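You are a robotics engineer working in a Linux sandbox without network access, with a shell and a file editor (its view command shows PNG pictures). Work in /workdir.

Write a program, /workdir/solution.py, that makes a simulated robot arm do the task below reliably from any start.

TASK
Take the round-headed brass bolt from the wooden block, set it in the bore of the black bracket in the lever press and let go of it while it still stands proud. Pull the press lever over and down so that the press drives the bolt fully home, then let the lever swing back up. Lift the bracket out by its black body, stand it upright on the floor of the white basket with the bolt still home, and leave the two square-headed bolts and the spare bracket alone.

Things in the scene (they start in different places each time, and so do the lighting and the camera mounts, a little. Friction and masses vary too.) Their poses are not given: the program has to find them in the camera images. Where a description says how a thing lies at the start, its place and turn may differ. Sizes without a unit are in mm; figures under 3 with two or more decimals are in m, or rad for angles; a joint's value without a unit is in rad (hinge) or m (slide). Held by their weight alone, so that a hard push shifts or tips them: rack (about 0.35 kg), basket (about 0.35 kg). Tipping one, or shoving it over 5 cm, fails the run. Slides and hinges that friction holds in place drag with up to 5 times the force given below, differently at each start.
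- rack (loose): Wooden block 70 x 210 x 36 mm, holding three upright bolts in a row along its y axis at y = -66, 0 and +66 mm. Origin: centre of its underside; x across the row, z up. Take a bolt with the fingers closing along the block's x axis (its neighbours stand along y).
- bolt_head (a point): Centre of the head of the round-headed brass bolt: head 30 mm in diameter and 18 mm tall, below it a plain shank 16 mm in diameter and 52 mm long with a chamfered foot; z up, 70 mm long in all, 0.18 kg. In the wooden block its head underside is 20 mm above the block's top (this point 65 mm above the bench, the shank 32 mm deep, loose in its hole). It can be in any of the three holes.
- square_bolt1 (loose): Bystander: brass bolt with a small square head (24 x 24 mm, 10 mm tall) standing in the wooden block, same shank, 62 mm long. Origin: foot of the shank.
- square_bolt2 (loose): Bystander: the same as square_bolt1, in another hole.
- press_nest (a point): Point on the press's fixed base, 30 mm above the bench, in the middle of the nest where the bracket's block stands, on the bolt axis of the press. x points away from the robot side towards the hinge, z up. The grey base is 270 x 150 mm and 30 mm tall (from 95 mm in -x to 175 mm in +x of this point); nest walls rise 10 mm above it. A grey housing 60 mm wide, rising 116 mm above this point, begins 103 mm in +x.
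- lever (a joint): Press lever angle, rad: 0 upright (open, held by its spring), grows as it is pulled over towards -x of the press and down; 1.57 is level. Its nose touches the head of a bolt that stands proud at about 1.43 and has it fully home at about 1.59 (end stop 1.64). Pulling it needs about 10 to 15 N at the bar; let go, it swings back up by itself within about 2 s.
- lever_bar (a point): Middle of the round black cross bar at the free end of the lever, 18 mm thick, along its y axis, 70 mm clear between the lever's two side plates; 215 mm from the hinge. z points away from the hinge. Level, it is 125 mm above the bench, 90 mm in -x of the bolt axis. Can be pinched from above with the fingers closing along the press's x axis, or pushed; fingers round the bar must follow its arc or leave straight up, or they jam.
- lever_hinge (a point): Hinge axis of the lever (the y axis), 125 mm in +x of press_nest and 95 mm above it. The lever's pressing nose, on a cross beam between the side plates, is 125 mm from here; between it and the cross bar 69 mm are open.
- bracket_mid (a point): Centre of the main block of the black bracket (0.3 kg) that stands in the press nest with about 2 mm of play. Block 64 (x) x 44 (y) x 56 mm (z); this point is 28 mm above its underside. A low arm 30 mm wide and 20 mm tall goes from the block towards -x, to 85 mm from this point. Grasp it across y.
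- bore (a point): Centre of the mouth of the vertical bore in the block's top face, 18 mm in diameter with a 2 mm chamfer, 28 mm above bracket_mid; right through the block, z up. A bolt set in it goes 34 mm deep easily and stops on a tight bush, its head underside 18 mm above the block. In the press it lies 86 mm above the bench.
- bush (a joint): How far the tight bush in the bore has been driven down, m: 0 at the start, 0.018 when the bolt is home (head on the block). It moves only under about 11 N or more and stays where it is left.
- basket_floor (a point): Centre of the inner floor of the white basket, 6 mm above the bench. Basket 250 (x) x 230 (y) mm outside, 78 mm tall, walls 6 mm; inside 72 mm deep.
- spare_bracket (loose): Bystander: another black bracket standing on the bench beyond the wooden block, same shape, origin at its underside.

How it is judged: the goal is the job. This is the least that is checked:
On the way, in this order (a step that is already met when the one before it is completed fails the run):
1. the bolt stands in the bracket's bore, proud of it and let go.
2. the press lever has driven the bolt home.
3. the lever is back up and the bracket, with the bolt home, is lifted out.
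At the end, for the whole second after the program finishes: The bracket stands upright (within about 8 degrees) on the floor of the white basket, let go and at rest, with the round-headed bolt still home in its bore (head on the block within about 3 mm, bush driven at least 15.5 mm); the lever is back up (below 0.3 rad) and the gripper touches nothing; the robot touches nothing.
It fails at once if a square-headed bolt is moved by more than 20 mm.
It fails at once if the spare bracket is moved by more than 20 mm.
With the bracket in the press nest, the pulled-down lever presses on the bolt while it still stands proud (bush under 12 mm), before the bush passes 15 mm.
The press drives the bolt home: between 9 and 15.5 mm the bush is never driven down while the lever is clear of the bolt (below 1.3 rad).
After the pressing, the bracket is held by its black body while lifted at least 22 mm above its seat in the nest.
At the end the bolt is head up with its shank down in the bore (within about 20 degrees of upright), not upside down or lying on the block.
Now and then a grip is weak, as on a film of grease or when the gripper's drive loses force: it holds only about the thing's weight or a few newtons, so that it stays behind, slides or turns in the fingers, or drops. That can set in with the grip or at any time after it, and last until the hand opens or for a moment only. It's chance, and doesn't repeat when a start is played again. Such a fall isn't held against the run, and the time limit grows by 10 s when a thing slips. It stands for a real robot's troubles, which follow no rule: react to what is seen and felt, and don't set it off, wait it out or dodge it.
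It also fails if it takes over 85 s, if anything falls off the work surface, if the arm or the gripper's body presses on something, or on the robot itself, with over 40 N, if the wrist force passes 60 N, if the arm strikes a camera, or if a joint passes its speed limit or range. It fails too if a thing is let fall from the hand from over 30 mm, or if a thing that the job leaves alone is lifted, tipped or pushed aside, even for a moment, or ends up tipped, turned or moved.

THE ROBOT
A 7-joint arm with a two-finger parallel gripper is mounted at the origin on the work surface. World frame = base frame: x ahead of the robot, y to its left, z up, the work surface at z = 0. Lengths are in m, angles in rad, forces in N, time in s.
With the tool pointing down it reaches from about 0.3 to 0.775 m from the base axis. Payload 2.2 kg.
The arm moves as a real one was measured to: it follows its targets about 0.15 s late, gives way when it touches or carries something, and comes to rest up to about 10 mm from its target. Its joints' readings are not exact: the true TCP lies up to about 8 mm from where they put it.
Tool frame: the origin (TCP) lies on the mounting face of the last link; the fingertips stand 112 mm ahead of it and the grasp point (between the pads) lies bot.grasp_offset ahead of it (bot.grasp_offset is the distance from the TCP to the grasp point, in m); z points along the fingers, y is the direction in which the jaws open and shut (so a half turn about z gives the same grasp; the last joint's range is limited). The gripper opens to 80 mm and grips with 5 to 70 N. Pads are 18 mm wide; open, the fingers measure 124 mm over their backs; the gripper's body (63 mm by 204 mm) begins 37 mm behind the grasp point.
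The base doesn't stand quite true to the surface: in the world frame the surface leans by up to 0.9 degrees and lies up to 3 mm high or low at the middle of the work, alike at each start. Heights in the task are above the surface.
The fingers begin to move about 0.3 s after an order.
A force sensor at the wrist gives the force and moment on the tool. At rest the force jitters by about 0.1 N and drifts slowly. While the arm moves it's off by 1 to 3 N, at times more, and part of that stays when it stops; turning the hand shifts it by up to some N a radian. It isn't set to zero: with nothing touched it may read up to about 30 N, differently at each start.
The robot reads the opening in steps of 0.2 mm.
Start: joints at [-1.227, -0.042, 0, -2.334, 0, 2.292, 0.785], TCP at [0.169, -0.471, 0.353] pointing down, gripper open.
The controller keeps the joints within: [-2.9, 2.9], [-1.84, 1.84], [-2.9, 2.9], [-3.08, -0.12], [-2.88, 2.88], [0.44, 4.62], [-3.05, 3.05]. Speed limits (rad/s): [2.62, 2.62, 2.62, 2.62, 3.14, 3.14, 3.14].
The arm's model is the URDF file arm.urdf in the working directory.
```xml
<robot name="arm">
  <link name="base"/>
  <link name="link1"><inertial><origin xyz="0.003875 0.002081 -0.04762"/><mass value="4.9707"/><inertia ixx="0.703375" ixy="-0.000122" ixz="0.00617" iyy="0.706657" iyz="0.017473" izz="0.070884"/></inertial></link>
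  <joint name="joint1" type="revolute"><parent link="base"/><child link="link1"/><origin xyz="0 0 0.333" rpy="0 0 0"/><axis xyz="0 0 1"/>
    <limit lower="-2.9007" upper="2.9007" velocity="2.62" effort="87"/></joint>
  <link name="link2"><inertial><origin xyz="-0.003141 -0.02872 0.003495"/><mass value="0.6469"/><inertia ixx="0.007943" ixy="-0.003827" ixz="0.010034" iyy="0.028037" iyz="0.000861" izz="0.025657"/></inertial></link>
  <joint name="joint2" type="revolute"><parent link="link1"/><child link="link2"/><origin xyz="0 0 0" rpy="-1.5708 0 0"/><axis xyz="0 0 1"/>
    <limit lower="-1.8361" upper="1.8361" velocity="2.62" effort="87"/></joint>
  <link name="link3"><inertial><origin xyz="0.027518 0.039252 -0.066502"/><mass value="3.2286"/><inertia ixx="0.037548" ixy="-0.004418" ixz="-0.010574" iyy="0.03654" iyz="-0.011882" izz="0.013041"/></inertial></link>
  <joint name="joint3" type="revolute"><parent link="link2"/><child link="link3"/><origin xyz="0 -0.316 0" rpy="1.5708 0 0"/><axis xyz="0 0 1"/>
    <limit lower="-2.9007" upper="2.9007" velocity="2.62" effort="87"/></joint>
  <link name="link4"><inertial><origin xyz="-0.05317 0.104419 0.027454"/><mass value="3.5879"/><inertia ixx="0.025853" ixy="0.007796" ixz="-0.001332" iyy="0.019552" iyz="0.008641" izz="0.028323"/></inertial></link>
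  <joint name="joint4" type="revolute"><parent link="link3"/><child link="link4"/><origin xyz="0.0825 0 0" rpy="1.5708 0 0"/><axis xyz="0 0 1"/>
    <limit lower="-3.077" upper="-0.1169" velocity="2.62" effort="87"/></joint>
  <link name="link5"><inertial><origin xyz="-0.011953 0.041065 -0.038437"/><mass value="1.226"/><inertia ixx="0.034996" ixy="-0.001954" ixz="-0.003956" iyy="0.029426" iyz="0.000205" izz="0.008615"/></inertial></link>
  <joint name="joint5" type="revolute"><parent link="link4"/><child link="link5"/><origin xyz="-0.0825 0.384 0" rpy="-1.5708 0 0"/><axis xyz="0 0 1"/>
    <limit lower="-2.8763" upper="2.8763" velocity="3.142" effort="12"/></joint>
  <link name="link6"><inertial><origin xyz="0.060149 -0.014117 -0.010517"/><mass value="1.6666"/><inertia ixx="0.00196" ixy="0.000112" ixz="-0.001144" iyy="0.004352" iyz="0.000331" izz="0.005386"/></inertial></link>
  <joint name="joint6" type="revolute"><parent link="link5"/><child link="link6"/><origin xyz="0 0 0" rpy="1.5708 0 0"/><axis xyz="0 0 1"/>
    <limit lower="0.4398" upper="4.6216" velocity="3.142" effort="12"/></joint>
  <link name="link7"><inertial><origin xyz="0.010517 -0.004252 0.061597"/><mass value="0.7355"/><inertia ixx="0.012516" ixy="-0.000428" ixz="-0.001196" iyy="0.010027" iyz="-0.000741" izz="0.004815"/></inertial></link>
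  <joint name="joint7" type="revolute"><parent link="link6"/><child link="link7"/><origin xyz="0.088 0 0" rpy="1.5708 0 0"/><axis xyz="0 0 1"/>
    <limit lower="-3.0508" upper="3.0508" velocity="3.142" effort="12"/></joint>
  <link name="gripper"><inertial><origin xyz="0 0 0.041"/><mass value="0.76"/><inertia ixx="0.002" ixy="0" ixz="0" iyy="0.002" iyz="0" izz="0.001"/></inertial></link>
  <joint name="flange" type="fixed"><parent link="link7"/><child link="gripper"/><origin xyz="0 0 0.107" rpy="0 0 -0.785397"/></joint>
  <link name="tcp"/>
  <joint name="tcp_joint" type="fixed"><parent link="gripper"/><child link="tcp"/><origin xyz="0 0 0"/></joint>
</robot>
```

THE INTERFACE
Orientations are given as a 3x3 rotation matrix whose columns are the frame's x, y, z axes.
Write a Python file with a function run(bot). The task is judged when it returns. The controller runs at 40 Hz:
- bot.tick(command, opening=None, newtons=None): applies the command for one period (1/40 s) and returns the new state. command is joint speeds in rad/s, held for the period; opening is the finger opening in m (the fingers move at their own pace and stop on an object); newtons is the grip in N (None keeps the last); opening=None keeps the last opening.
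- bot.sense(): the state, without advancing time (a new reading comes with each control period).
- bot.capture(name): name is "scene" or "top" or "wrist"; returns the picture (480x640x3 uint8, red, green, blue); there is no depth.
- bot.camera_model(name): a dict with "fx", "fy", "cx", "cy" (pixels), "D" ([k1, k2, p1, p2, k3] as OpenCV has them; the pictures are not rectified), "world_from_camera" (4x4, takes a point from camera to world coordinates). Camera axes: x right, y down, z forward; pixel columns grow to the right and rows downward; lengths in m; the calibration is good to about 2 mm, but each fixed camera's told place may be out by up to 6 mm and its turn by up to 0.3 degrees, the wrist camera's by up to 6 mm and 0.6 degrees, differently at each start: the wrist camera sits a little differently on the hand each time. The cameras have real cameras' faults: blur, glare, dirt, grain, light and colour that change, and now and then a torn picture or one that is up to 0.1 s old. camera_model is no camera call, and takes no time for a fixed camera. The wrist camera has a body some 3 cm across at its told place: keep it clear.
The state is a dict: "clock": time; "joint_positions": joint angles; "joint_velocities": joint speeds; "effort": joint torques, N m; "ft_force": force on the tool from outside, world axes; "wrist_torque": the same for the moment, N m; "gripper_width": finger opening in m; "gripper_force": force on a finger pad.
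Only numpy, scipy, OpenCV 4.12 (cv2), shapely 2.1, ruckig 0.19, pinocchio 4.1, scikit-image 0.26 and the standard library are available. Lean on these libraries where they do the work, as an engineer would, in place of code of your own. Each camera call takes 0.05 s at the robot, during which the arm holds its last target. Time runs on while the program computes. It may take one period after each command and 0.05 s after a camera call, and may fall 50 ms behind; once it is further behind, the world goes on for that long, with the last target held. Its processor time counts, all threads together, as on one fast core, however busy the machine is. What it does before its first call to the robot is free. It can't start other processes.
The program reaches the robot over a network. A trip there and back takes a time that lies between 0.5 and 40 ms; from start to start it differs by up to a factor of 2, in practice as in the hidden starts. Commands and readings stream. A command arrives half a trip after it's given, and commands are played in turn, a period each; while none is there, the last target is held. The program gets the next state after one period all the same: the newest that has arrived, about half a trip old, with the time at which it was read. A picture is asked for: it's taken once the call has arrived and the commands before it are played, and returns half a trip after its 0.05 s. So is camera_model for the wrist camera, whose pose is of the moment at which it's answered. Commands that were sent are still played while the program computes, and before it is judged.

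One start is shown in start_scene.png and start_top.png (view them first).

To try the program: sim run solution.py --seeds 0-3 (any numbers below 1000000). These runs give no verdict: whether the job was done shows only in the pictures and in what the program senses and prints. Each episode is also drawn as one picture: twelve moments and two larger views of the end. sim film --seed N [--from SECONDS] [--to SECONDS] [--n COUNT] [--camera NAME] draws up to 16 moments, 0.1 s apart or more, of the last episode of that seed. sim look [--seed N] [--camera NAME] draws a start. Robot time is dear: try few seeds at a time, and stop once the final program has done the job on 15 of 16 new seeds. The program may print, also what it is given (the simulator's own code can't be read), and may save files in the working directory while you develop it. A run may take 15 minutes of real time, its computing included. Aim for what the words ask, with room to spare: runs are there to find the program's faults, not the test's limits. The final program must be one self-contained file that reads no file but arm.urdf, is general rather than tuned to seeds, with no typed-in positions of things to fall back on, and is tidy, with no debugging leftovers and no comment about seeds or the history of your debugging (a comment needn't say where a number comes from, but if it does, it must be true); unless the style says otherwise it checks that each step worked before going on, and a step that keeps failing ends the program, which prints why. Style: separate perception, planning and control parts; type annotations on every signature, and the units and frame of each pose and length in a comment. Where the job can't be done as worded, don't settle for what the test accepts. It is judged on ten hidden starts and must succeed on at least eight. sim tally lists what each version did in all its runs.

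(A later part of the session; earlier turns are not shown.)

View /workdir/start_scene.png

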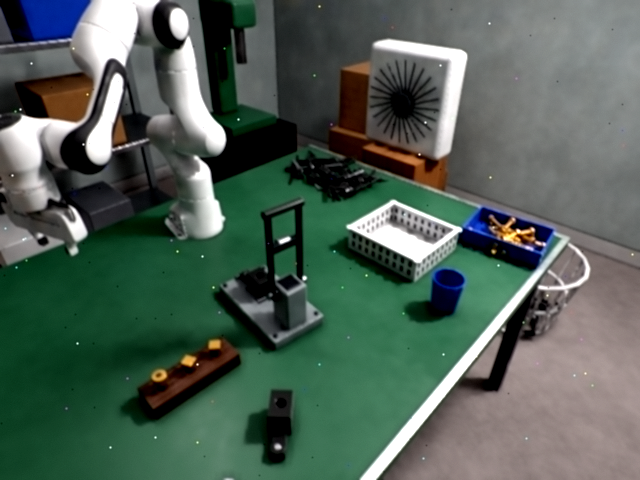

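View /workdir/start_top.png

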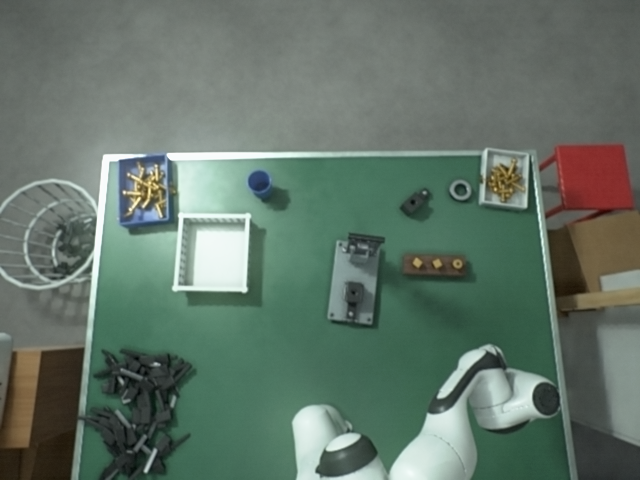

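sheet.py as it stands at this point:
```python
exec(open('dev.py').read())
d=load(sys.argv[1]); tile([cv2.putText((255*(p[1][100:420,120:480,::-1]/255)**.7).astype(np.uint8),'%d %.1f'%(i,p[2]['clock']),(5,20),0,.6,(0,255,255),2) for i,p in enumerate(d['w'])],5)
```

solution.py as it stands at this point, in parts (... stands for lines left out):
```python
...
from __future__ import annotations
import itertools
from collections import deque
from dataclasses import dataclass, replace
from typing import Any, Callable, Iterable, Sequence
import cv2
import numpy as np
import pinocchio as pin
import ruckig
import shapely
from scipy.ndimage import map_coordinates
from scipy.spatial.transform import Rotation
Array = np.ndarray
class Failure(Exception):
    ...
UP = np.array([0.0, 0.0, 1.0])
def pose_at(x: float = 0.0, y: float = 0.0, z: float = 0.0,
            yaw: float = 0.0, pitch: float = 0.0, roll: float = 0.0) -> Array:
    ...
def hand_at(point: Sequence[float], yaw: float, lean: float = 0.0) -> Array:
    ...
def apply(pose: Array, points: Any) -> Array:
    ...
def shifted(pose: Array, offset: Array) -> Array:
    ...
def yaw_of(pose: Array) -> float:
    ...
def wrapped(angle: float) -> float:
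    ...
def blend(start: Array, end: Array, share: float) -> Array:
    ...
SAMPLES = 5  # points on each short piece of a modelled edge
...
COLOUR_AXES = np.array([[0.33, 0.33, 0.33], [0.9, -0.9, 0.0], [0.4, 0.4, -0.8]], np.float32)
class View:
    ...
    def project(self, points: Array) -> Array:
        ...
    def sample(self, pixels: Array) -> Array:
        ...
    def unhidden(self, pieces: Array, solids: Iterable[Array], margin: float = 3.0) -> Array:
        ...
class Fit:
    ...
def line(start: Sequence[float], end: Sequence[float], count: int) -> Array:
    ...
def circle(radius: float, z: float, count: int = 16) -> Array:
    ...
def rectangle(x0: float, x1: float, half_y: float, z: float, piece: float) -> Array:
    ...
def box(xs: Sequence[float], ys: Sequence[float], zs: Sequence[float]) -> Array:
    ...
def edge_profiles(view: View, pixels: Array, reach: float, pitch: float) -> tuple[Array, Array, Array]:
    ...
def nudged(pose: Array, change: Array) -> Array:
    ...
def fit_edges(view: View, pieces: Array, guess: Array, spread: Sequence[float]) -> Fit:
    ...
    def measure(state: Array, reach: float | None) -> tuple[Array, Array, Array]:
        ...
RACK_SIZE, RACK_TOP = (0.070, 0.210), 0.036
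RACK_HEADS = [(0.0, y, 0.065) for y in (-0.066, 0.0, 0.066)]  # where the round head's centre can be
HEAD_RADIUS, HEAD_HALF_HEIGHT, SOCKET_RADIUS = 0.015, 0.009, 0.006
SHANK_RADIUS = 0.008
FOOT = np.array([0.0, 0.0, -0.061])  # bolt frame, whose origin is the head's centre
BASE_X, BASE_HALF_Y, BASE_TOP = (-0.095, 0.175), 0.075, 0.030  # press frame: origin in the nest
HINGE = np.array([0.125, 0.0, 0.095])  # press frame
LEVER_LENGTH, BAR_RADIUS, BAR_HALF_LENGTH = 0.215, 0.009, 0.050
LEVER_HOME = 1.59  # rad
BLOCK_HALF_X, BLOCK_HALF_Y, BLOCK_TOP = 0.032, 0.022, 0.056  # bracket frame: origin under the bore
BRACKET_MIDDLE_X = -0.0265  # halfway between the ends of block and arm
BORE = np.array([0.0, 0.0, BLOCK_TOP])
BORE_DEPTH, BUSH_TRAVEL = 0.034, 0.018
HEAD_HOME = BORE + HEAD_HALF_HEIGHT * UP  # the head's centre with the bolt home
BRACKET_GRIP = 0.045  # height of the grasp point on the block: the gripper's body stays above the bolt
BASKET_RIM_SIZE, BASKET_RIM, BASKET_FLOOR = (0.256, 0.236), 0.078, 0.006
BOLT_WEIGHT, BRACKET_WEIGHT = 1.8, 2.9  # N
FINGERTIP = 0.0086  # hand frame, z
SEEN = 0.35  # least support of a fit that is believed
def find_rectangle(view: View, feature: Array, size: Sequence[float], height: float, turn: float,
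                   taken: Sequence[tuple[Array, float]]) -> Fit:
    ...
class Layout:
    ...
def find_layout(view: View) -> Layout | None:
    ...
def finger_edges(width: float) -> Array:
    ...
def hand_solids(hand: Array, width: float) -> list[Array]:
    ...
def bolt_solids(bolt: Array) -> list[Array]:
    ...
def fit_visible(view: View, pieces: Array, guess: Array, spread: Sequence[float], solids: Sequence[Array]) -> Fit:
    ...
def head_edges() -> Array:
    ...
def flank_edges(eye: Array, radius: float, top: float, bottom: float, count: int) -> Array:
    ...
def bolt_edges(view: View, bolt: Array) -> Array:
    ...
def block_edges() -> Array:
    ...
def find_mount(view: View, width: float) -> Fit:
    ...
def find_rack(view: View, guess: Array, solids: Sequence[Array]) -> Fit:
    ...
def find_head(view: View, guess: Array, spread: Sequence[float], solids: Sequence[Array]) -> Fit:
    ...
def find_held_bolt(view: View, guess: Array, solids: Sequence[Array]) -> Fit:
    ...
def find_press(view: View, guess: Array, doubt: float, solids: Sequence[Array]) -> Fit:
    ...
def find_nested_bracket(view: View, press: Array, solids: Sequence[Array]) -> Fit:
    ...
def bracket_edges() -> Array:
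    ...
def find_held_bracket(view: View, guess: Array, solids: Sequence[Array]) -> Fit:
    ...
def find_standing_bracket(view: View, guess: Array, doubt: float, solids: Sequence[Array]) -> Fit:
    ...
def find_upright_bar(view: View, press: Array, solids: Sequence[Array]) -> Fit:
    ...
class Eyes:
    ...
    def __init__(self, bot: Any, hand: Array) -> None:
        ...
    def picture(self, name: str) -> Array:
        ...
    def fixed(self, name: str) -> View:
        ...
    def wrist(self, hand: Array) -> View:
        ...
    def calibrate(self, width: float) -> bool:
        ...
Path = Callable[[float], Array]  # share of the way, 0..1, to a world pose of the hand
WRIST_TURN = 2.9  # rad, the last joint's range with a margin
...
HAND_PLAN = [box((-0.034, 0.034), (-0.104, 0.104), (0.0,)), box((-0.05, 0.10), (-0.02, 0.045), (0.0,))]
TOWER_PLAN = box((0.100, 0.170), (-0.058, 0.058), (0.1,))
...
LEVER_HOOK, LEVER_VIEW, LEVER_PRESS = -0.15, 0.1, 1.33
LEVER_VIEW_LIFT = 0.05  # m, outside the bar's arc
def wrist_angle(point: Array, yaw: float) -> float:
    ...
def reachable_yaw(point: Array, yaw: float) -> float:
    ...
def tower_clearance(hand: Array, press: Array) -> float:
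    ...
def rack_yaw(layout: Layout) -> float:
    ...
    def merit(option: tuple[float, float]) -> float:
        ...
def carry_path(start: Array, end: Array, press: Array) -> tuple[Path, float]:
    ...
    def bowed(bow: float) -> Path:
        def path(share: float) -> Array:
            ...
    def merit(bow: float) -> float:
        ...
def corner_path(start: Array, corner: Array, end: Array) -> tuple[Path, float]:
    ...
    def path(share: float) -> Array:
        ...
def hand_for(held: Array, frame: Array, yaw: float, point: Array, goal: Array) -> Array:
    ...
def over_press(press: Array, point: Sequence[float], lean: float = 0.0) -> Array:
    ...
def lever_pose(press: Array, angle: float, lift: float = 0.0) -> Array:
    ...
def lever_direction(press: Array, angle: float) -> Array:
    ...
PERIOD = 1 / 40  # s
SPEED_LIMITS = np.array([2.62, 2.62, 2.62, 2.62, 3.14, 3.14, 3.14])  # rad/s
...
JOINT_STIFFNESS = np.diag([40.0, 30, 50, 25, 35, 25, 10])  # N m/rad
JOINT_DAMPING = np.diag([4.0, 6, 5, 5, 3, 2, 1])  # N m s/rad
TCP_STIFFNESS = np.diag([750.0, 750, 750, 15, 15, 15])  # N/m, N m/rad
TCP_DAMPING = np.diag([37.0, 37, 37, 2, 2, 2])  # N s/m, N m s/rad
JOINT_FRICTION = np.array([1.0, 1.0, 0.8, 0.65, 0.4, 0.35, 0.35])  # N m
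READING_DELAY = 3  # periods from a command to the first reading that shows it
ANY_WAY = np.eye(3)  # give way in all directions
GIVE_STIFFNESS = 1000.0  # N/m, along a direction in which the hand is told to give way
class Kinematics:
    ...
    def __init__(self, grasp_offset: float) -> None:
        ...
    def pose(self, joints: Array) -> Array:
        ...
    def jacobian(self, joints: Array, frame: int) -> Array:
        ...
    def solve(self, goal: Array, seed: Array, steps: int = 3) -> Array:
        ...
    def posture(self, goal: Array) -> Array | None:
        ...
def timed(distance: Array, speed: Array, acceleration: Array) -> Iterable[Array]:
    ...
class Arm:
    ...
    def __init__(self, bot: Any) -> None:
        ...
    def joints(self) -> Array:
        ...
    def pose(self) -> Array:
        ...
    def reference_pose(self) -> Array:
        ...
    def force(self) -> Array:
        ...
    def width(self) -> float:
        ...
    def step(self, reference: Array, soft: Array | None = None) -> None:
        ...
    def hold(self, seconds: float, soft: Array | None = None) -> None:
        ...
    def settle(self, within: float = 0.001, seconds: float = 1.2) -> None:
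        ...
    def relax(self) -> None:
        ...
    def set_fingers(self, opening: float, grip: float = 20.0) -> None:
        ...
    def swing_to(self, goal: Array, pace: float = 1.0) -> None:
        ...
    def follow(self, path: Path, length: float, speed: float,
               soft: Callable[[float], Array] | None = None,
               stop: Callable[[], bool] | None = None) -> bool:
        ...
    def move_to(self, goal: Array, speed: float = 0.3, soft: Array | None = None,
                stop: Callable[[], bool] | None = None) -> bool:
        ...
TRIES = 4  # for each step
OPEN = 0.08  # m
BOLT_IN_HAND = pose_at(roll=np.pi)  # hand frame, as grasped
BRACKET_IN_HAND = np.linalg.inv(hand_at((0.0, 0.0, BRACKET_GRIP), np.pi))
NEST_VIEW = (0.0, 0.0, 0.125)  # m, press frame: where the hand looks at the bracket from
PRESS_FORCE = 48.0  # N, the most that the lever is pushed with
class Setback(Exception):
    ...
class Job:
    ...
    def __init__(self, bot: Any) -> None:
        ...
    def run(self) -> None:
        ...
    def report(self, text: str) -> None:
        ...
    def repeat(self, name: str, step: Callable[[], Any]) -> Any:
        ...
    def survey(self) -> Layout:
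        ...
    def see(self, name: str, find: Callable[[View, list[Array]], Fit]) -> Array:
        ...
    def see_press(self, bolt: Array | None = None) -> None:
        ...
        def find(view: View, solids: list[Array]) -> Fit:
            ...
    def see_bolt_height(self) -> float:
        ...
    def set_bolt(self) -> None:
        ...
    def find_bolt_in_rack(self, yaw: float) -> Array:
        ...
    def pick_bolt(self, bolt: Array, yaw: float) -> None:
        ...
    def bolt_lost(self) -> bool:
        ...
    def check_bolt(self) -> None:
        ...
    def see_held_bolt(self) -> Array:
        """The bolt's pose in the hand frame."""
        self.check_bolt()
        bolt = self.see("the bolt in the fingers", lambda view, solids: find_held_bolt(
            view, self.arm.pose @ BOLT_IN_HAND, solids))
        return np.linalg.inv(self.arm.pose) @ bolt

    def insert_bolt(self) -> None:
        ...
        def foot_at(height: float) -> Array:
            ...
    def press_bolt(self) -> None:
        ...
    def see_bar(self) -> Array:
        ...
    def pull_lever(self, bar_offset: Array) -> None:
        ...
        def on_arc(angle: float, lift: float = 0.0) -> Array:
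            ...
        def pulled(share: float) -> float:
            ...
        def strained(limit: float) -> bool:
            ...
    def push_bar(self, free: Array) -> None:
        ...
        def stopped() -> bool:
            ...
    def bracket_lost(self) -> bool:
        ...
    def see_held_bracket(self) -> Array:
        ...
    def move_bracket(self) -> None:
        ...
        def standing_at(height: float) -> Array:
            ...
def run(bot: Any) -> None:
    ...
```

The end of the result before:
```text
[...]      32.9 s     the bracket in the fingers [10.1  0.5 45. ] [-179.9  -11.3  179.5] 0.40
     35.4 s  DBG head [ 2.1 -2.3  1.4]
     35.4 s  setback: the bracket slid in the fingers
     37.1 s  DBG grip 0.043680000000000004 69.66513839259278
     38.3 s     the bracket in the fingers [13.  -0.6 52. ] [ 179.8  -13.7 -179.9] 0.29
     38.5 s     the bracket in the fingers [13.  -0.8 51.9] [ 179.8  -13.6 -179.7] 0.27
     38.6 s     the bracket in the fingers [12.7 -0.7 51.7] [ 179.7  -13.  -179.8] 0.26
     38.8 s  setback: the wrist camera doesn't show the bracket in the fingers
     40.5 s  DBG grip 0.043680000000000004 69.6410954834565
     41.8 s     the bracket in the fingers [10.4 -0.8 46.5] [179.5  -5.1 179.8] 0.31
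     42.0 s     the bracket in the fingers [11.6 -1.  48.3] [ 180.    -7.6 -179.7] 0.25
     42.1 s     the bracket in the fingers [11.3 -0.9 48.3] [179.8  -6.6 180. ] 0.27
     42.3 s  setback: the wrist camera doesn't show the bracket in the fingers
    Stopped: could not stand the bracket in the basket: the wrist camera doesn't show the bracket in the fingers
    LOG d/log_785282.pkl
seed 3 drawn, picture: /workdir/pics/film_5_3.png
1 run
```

```bash
cd /workdir; cat > ov.py <<'E'
exec(open('dev.py').read())
d=load(sys.argv[1]); keys=sys.argv[2].split(','); ims=[]
for n in d['notes']:
    t,name,T,sup,i,mount=n
    if not any(k in name for k in keys): continue
    p=d['pics'][i]; v=View(prep(p[1]),d['model'],KIN.pose(p[2]['joint_positions'])@mount)
    if name=='press': E=rectangle(*BASE_X,BASE_HALF_Y,0,.018)
    elif 'bracket in the press' in name: E=block_edges()
    elif 'bracket' in name: E=bracket_edges()
    elif 'bolt in the f' in name or 'loose' in name: E=bolt_edges(v,T)
    elif name=='the rack': E=rectangle(-.035,.035,.105,.036,.014)
    elif 'lever' in name: E=np.concatenate([line((-.008,y,-.02),(-.008,y,-.16),6) for y in (-.043,.043)]+[apply(pose_at(roll=np.pi/2),flank_edges(apply(np.linalg.inv(T@pose_at(roll=np.pi/2)),v.camera[:3,3]),.009,.05,-.05,8))])
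    else: E=head_edges()
    c=draw(v,[apply(T,E)],S=1); c=draw(v,[apply(T,E)],S=min(6,520/c.shape[0],480/c.shape[1]))
    ims.append(cv2.putText(c,'%.1f %s %.2f'%(t,name[-18:],sup),(3,14),0,.5,(0,255,255),1))
tile(ims[:16],4)
E
python ov.py 785282 "bracket in the f,bolt in,bracket in the p"; python sheet.py 785282; cp m.png m2.png;  python ov.py 785282 "bracket in the f,bolt in,bracket in the p"
```

View /workdir/m.png

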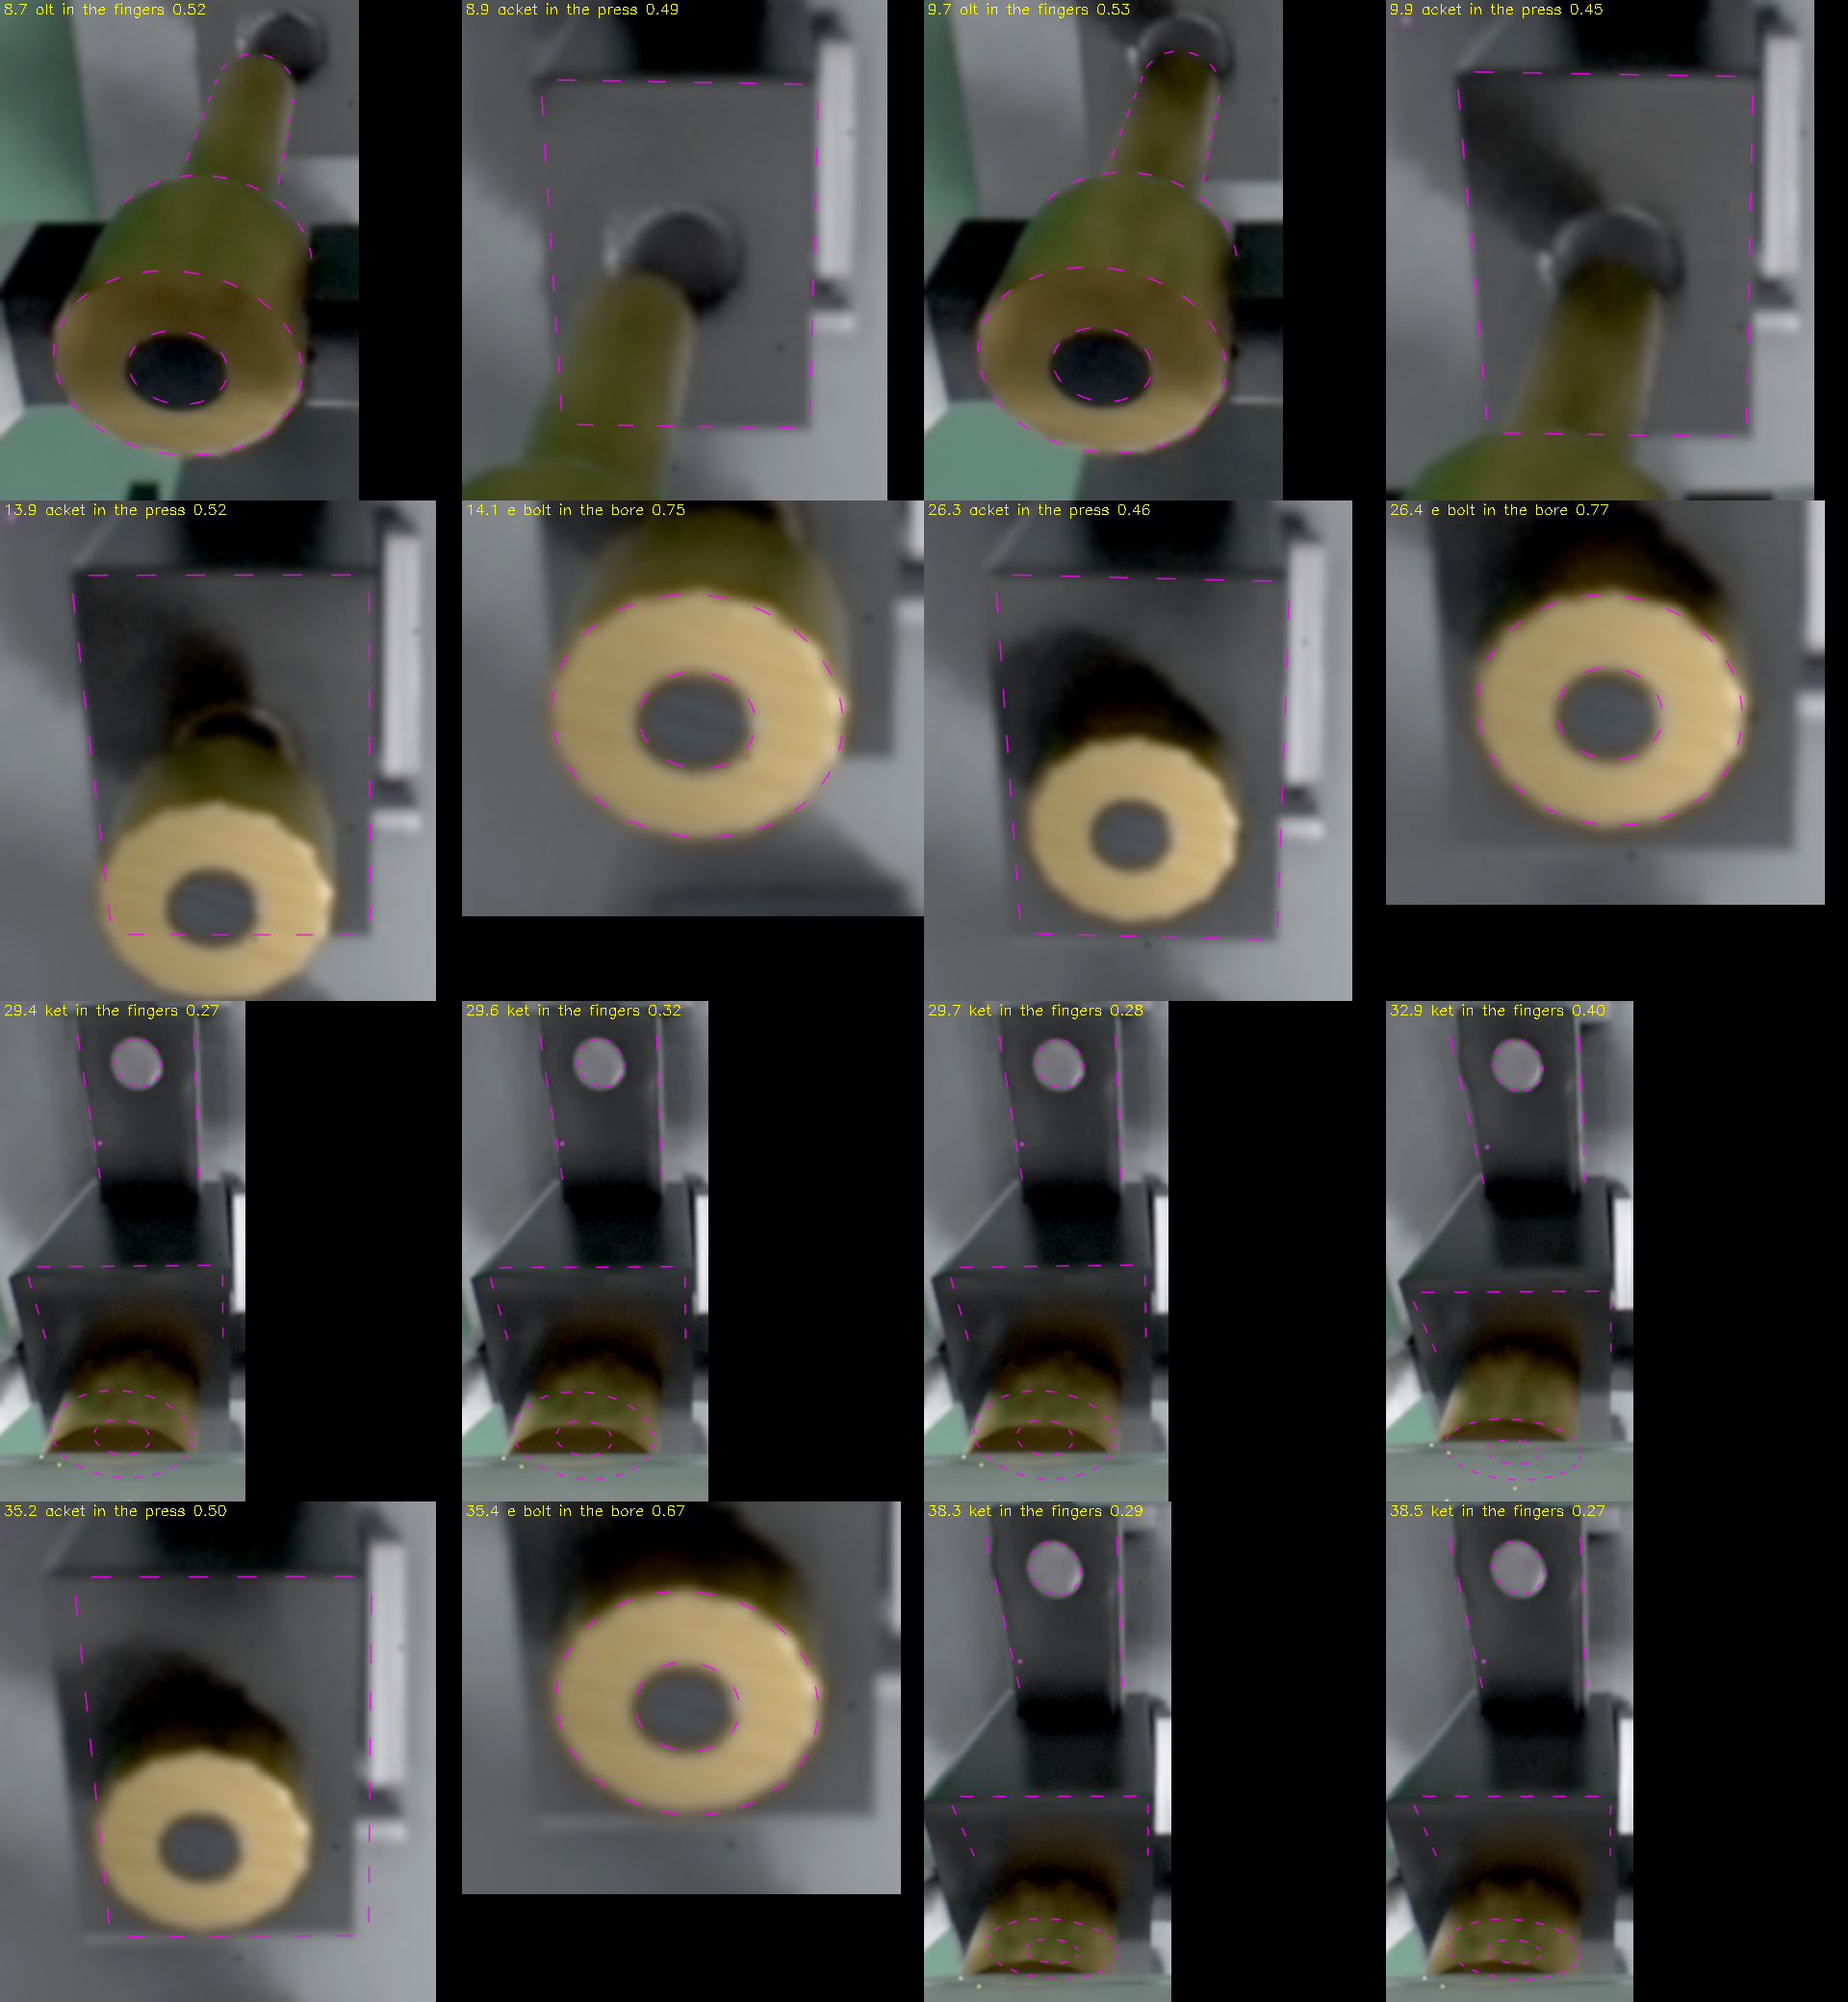

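```bash
cd /workdir; cat > t.py <<'E'
exec(open('dev.py').read())
sets=[('674999',6,pose_at(.5013,.0817,.0324,np.radians(-9.8)),[7,8,9,13],None),('607105',6,pose_at(.5512,-.002,.0339,np.radians(11.9)),[7,8,9,13],None),('743520',0,pose_at(.5673,.0582,.033,np.radians(-7.7)),[5,6,7,8,14,15],None)]
d=load('785282'); n=[n for n in d['notes'] if n[1]=='press']; sets.append(('785282',0,n[1][2],[x[4]-1 for x in n],None))
ims=[]
for name,ci,press,idx,_ in sets:
    d=load(name); mount=find_mount(View(prep(d['w'][ci][1]),d['model'],d['mount']),.08).pose; print(name,mount[:3,3]*1000)
    for i in idx:
        h=KIN.pose(d['w'][i][2]['joint_positions']); v=View(prep(d['w'][i][1]),d['model'],h@mount); so=hand_solids(h,d['w'][i][2]['gripper_width'])
        p=find_press(v,press,.008,so).pose; I=np.linalg.inv(p)
        b=fit_visible(v,block_edges(),p,(.003,.003,.008,0,0,.03),so)
        pn=fit_edges(v,circle(.006,0,12),p@pose_at(-.0712,0,.0205),(.004,.004,.001,0,0,0))
        hd=max((find_head(v,p@pose_at(z=z),(.003,.003,.006),so) for z in (.065,.083)),key=lambda f:f.support)
        sc=[fit_edges(v,circle(.005,0,10),p@pose_at(-.082,y,.002),(.005,.005,.003,0,0,0)) for y in (-.062,.062)]
        print(i,'hand',(I@h)[:3,3]*1000,'pz %.1f'%(p[2,3]*1000),'blk',(I@b.pose)[:3,3]*1000,'%.2f'%b.support,'pin',(I@pn.pose)[:3,3]*1000,'head',(I@hd.pose)[:3,3]*1000,'%.2f'%hd.support,[(I@s.pose)[:3,3]*1000 for s in sc])
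    ims.append(draw(v,[apply(p,rectangle(*BASE_X,BASE_HALF_Y,0,.018))],(130,110,450,260),3))
tile(ims,2)
E
python t.py
```

View /workdir/m.png

```text
674999 [ 82.52  19.84 -81.04]
7 hand [ -7.28   5.65 155.17] pz 32.9 blk [0.36 2.   3.95] 0.69 pin [-69.85   0.27  20.48] head [-0.52  2.61 79.21] 0.22 [array([-80.62, -65.28,   2.71]), array([-81.41,  61.59,   2.03])]
8 hand [ -7.64   5.06 126.88] pz 33.1 blk [0.68 2.17 3.16] 0.72 pin [-69.67   0.57  20.47] head [ 1.81 -1.81 72.06] 0.17 [array([-80.55, -61.86,   2.08]), array([-79.54,  63.82,   2.53])]
9 hand [-7.64  2.93 91.58] pz 33.3 blk [0.2  1.78 3.23] 0.74 pin [-69.52   0.44  20.44] head [ 0.75  1.5  66.69] 0.24 [array([-80.48, -62.01,   2.15]), array([-81.25,  61.94,   2.25])]
13 hand [-5.56  4.43 93.08] pz 33.4 blk [0.16 2.24 3.25] 0.74 pin [-69.63   0.59  20.45] head [ 0.01  1.6  67.75] 0.19 [array([-81.14, -62.35,   2.1 ]), array([-80.07,  64.48,   2.44])]
607105 [ 81.94  25.73 -82.15]
7 hand [ -9.07  17.1  154.2 ] pz 33.7 blk [0.24 1.11 3.06] 0.79 pin [-70.1    0.12  20.46] head [ 3.88  0.56 71.48] 0.19 [array([-80.95, -61.74,   1.99]), array([-79.74,  64.04,   2.37])]
8 hand [ -9.4   16.57 125.75] pz 34.1 blk [0.87 1.05 1.9 ] 0.72 pin [-69.97   0.15  20.44] head [-1.64 -0.66 84.92] 0.19 [array([-80.81, -61.86,   1.98]), array([-80.47,  63.08,   2.35])]
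9 hand [-10.09  15.83  90.01] pz 34.7 blk [-0.18  1.12  1.68] 0.62 pin [-69.86   0.26  20.38] head [-0.56  1.14 65.28] 0.19 [array([-80.63, -61.67,   1.92]), array([-79.41,  64.31,   2.55])]
13 hand [-8.01 14.7  91.92] pz 34.5 blk [0.68 0.39 1.3 ] 0.64 pin [-69.88  -0.12  20.35] head [-0.36  1.29 65.85] 0.23 [array([-80.49, -61.67,   2.18]), array([-81.13,  61.6 ,   2.24])]
743520 [ 84.35  20.84 -84.06]
5 hand [  3.13   4.67 156.87] pz 32.9 blk [0.33 0.65 2.39] 0.73 pin [-70.41   0.96  20.49] head [ 2.19  1.98 83.57] 0.19 [array([-81.1 , -65.52,   2.67]), array([-81.93,  63.62,   2.26])]
6 hand [  1.38   0.49 141.18] pz 32.9 blk [0.13 0.74 2.45] 0.58 pin [-70.4    1.04  20.5 ] head [ 1.19  2.61 86.18] 0.23 [array([-81.07, -61.43,   2.12]), array([-82.01,  63.79,   2.41])]
7 hand [  1.31   0.37 126.67] pz 33.1 blk [0.77 0.61 2.18] 0.60 pin [-69.82   1.07  20.52] head [-3.17  1.62 78.62] 0.17 [array([-81.05, -61.68,   2.1 ]), array([-81.71,  63.57,   2.35])]
8 hand [ -0.61   0.44 140.74] pz 32.8 blk [-1.66  1.21  3.71] 0.54 pin [-71.94   1.19  20.49] head [-0.04  0.95 82.31] 0.72 [array([-81.05, -61.7 ,   2.04]), array([-81.41,  63.44,   2.38])]
14 hand [ -0.41   1.7  118.9 ] pz 33.5 blk [-1.46  2.12  2.27] 0.71 pin [-71.91   1.8   20.48] head [-0.22  2.23 64.3 ] 0.77 [array([-80.21, -61.32,   2.01]), array([-81.85,  63.94,   2.37])]
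15 hand [-1.46  0.42 45.29] pz 34.2 blk [-3.35  1.08  1.84] 0.52 pin [-73.95   1.23  20.28] head [-1.55  0.96 66.03] 0.27 [array([-82.89, -65.5 ,   3.17]), array([-82.45,  59.18,   2.1 ])]
785282 [ 78.94  21.38 -80.78]
5 hand [ -7.21   0.01 151.14] pz 31.6 blk [-0.98  1.78  3.6 ] 0.46 pin [-71.71   1.76  20.45] head [-2.04 -2.02 66.45] 0.20 [array([-83.38, -65.  ,   2.52]), array([-81.32,  64.76,   2.34])]
7 hand [  3.3    2.29 125.07] pz 32.5 blk [0.27 1.59 3.74] 0.47 pin [-69.57   1.26  20.42] head [-2.55 -1.1  66.08] 0.23 [array([-79.74, -65.52,   2.7 ]), array([-80.28,  65.04,   2.51])]
8 hand [  0.3   -0.61 127.16] pz 31.6 blk [-1.5   1.34  7.32] 0.47 pin [-70.7    0.71  20.45] head [ 3.02  1.41 82.04] 0.80 [array([-79.98, -65.68,   2.7 ]), array([-79.99,  65.35,   2.47])]
12 hand [  2.07  -3.01 125.22] pz 31.5 blk [-0.96  0.86  3.56] 0.51 pin [-71.46   0.74  20.45] head [ 2.    0.86 64.4 ] 0.84 [array([-80.1 , -65.65,   2.72]), array([-81.72,  64.53,   2.51])]
18 hand [  1.67  -2.39 127.8 ] pz 31.7 blk [ 1.27  1.95 -2.63] 0.46 pin [-75.09  -0.64  20.56] head [ 3.61 -1.   64.32] 0.71 [array([-80.04, -65.7 ,   2.67]), array([-80.3 ,  65.11,   2.57])]
```

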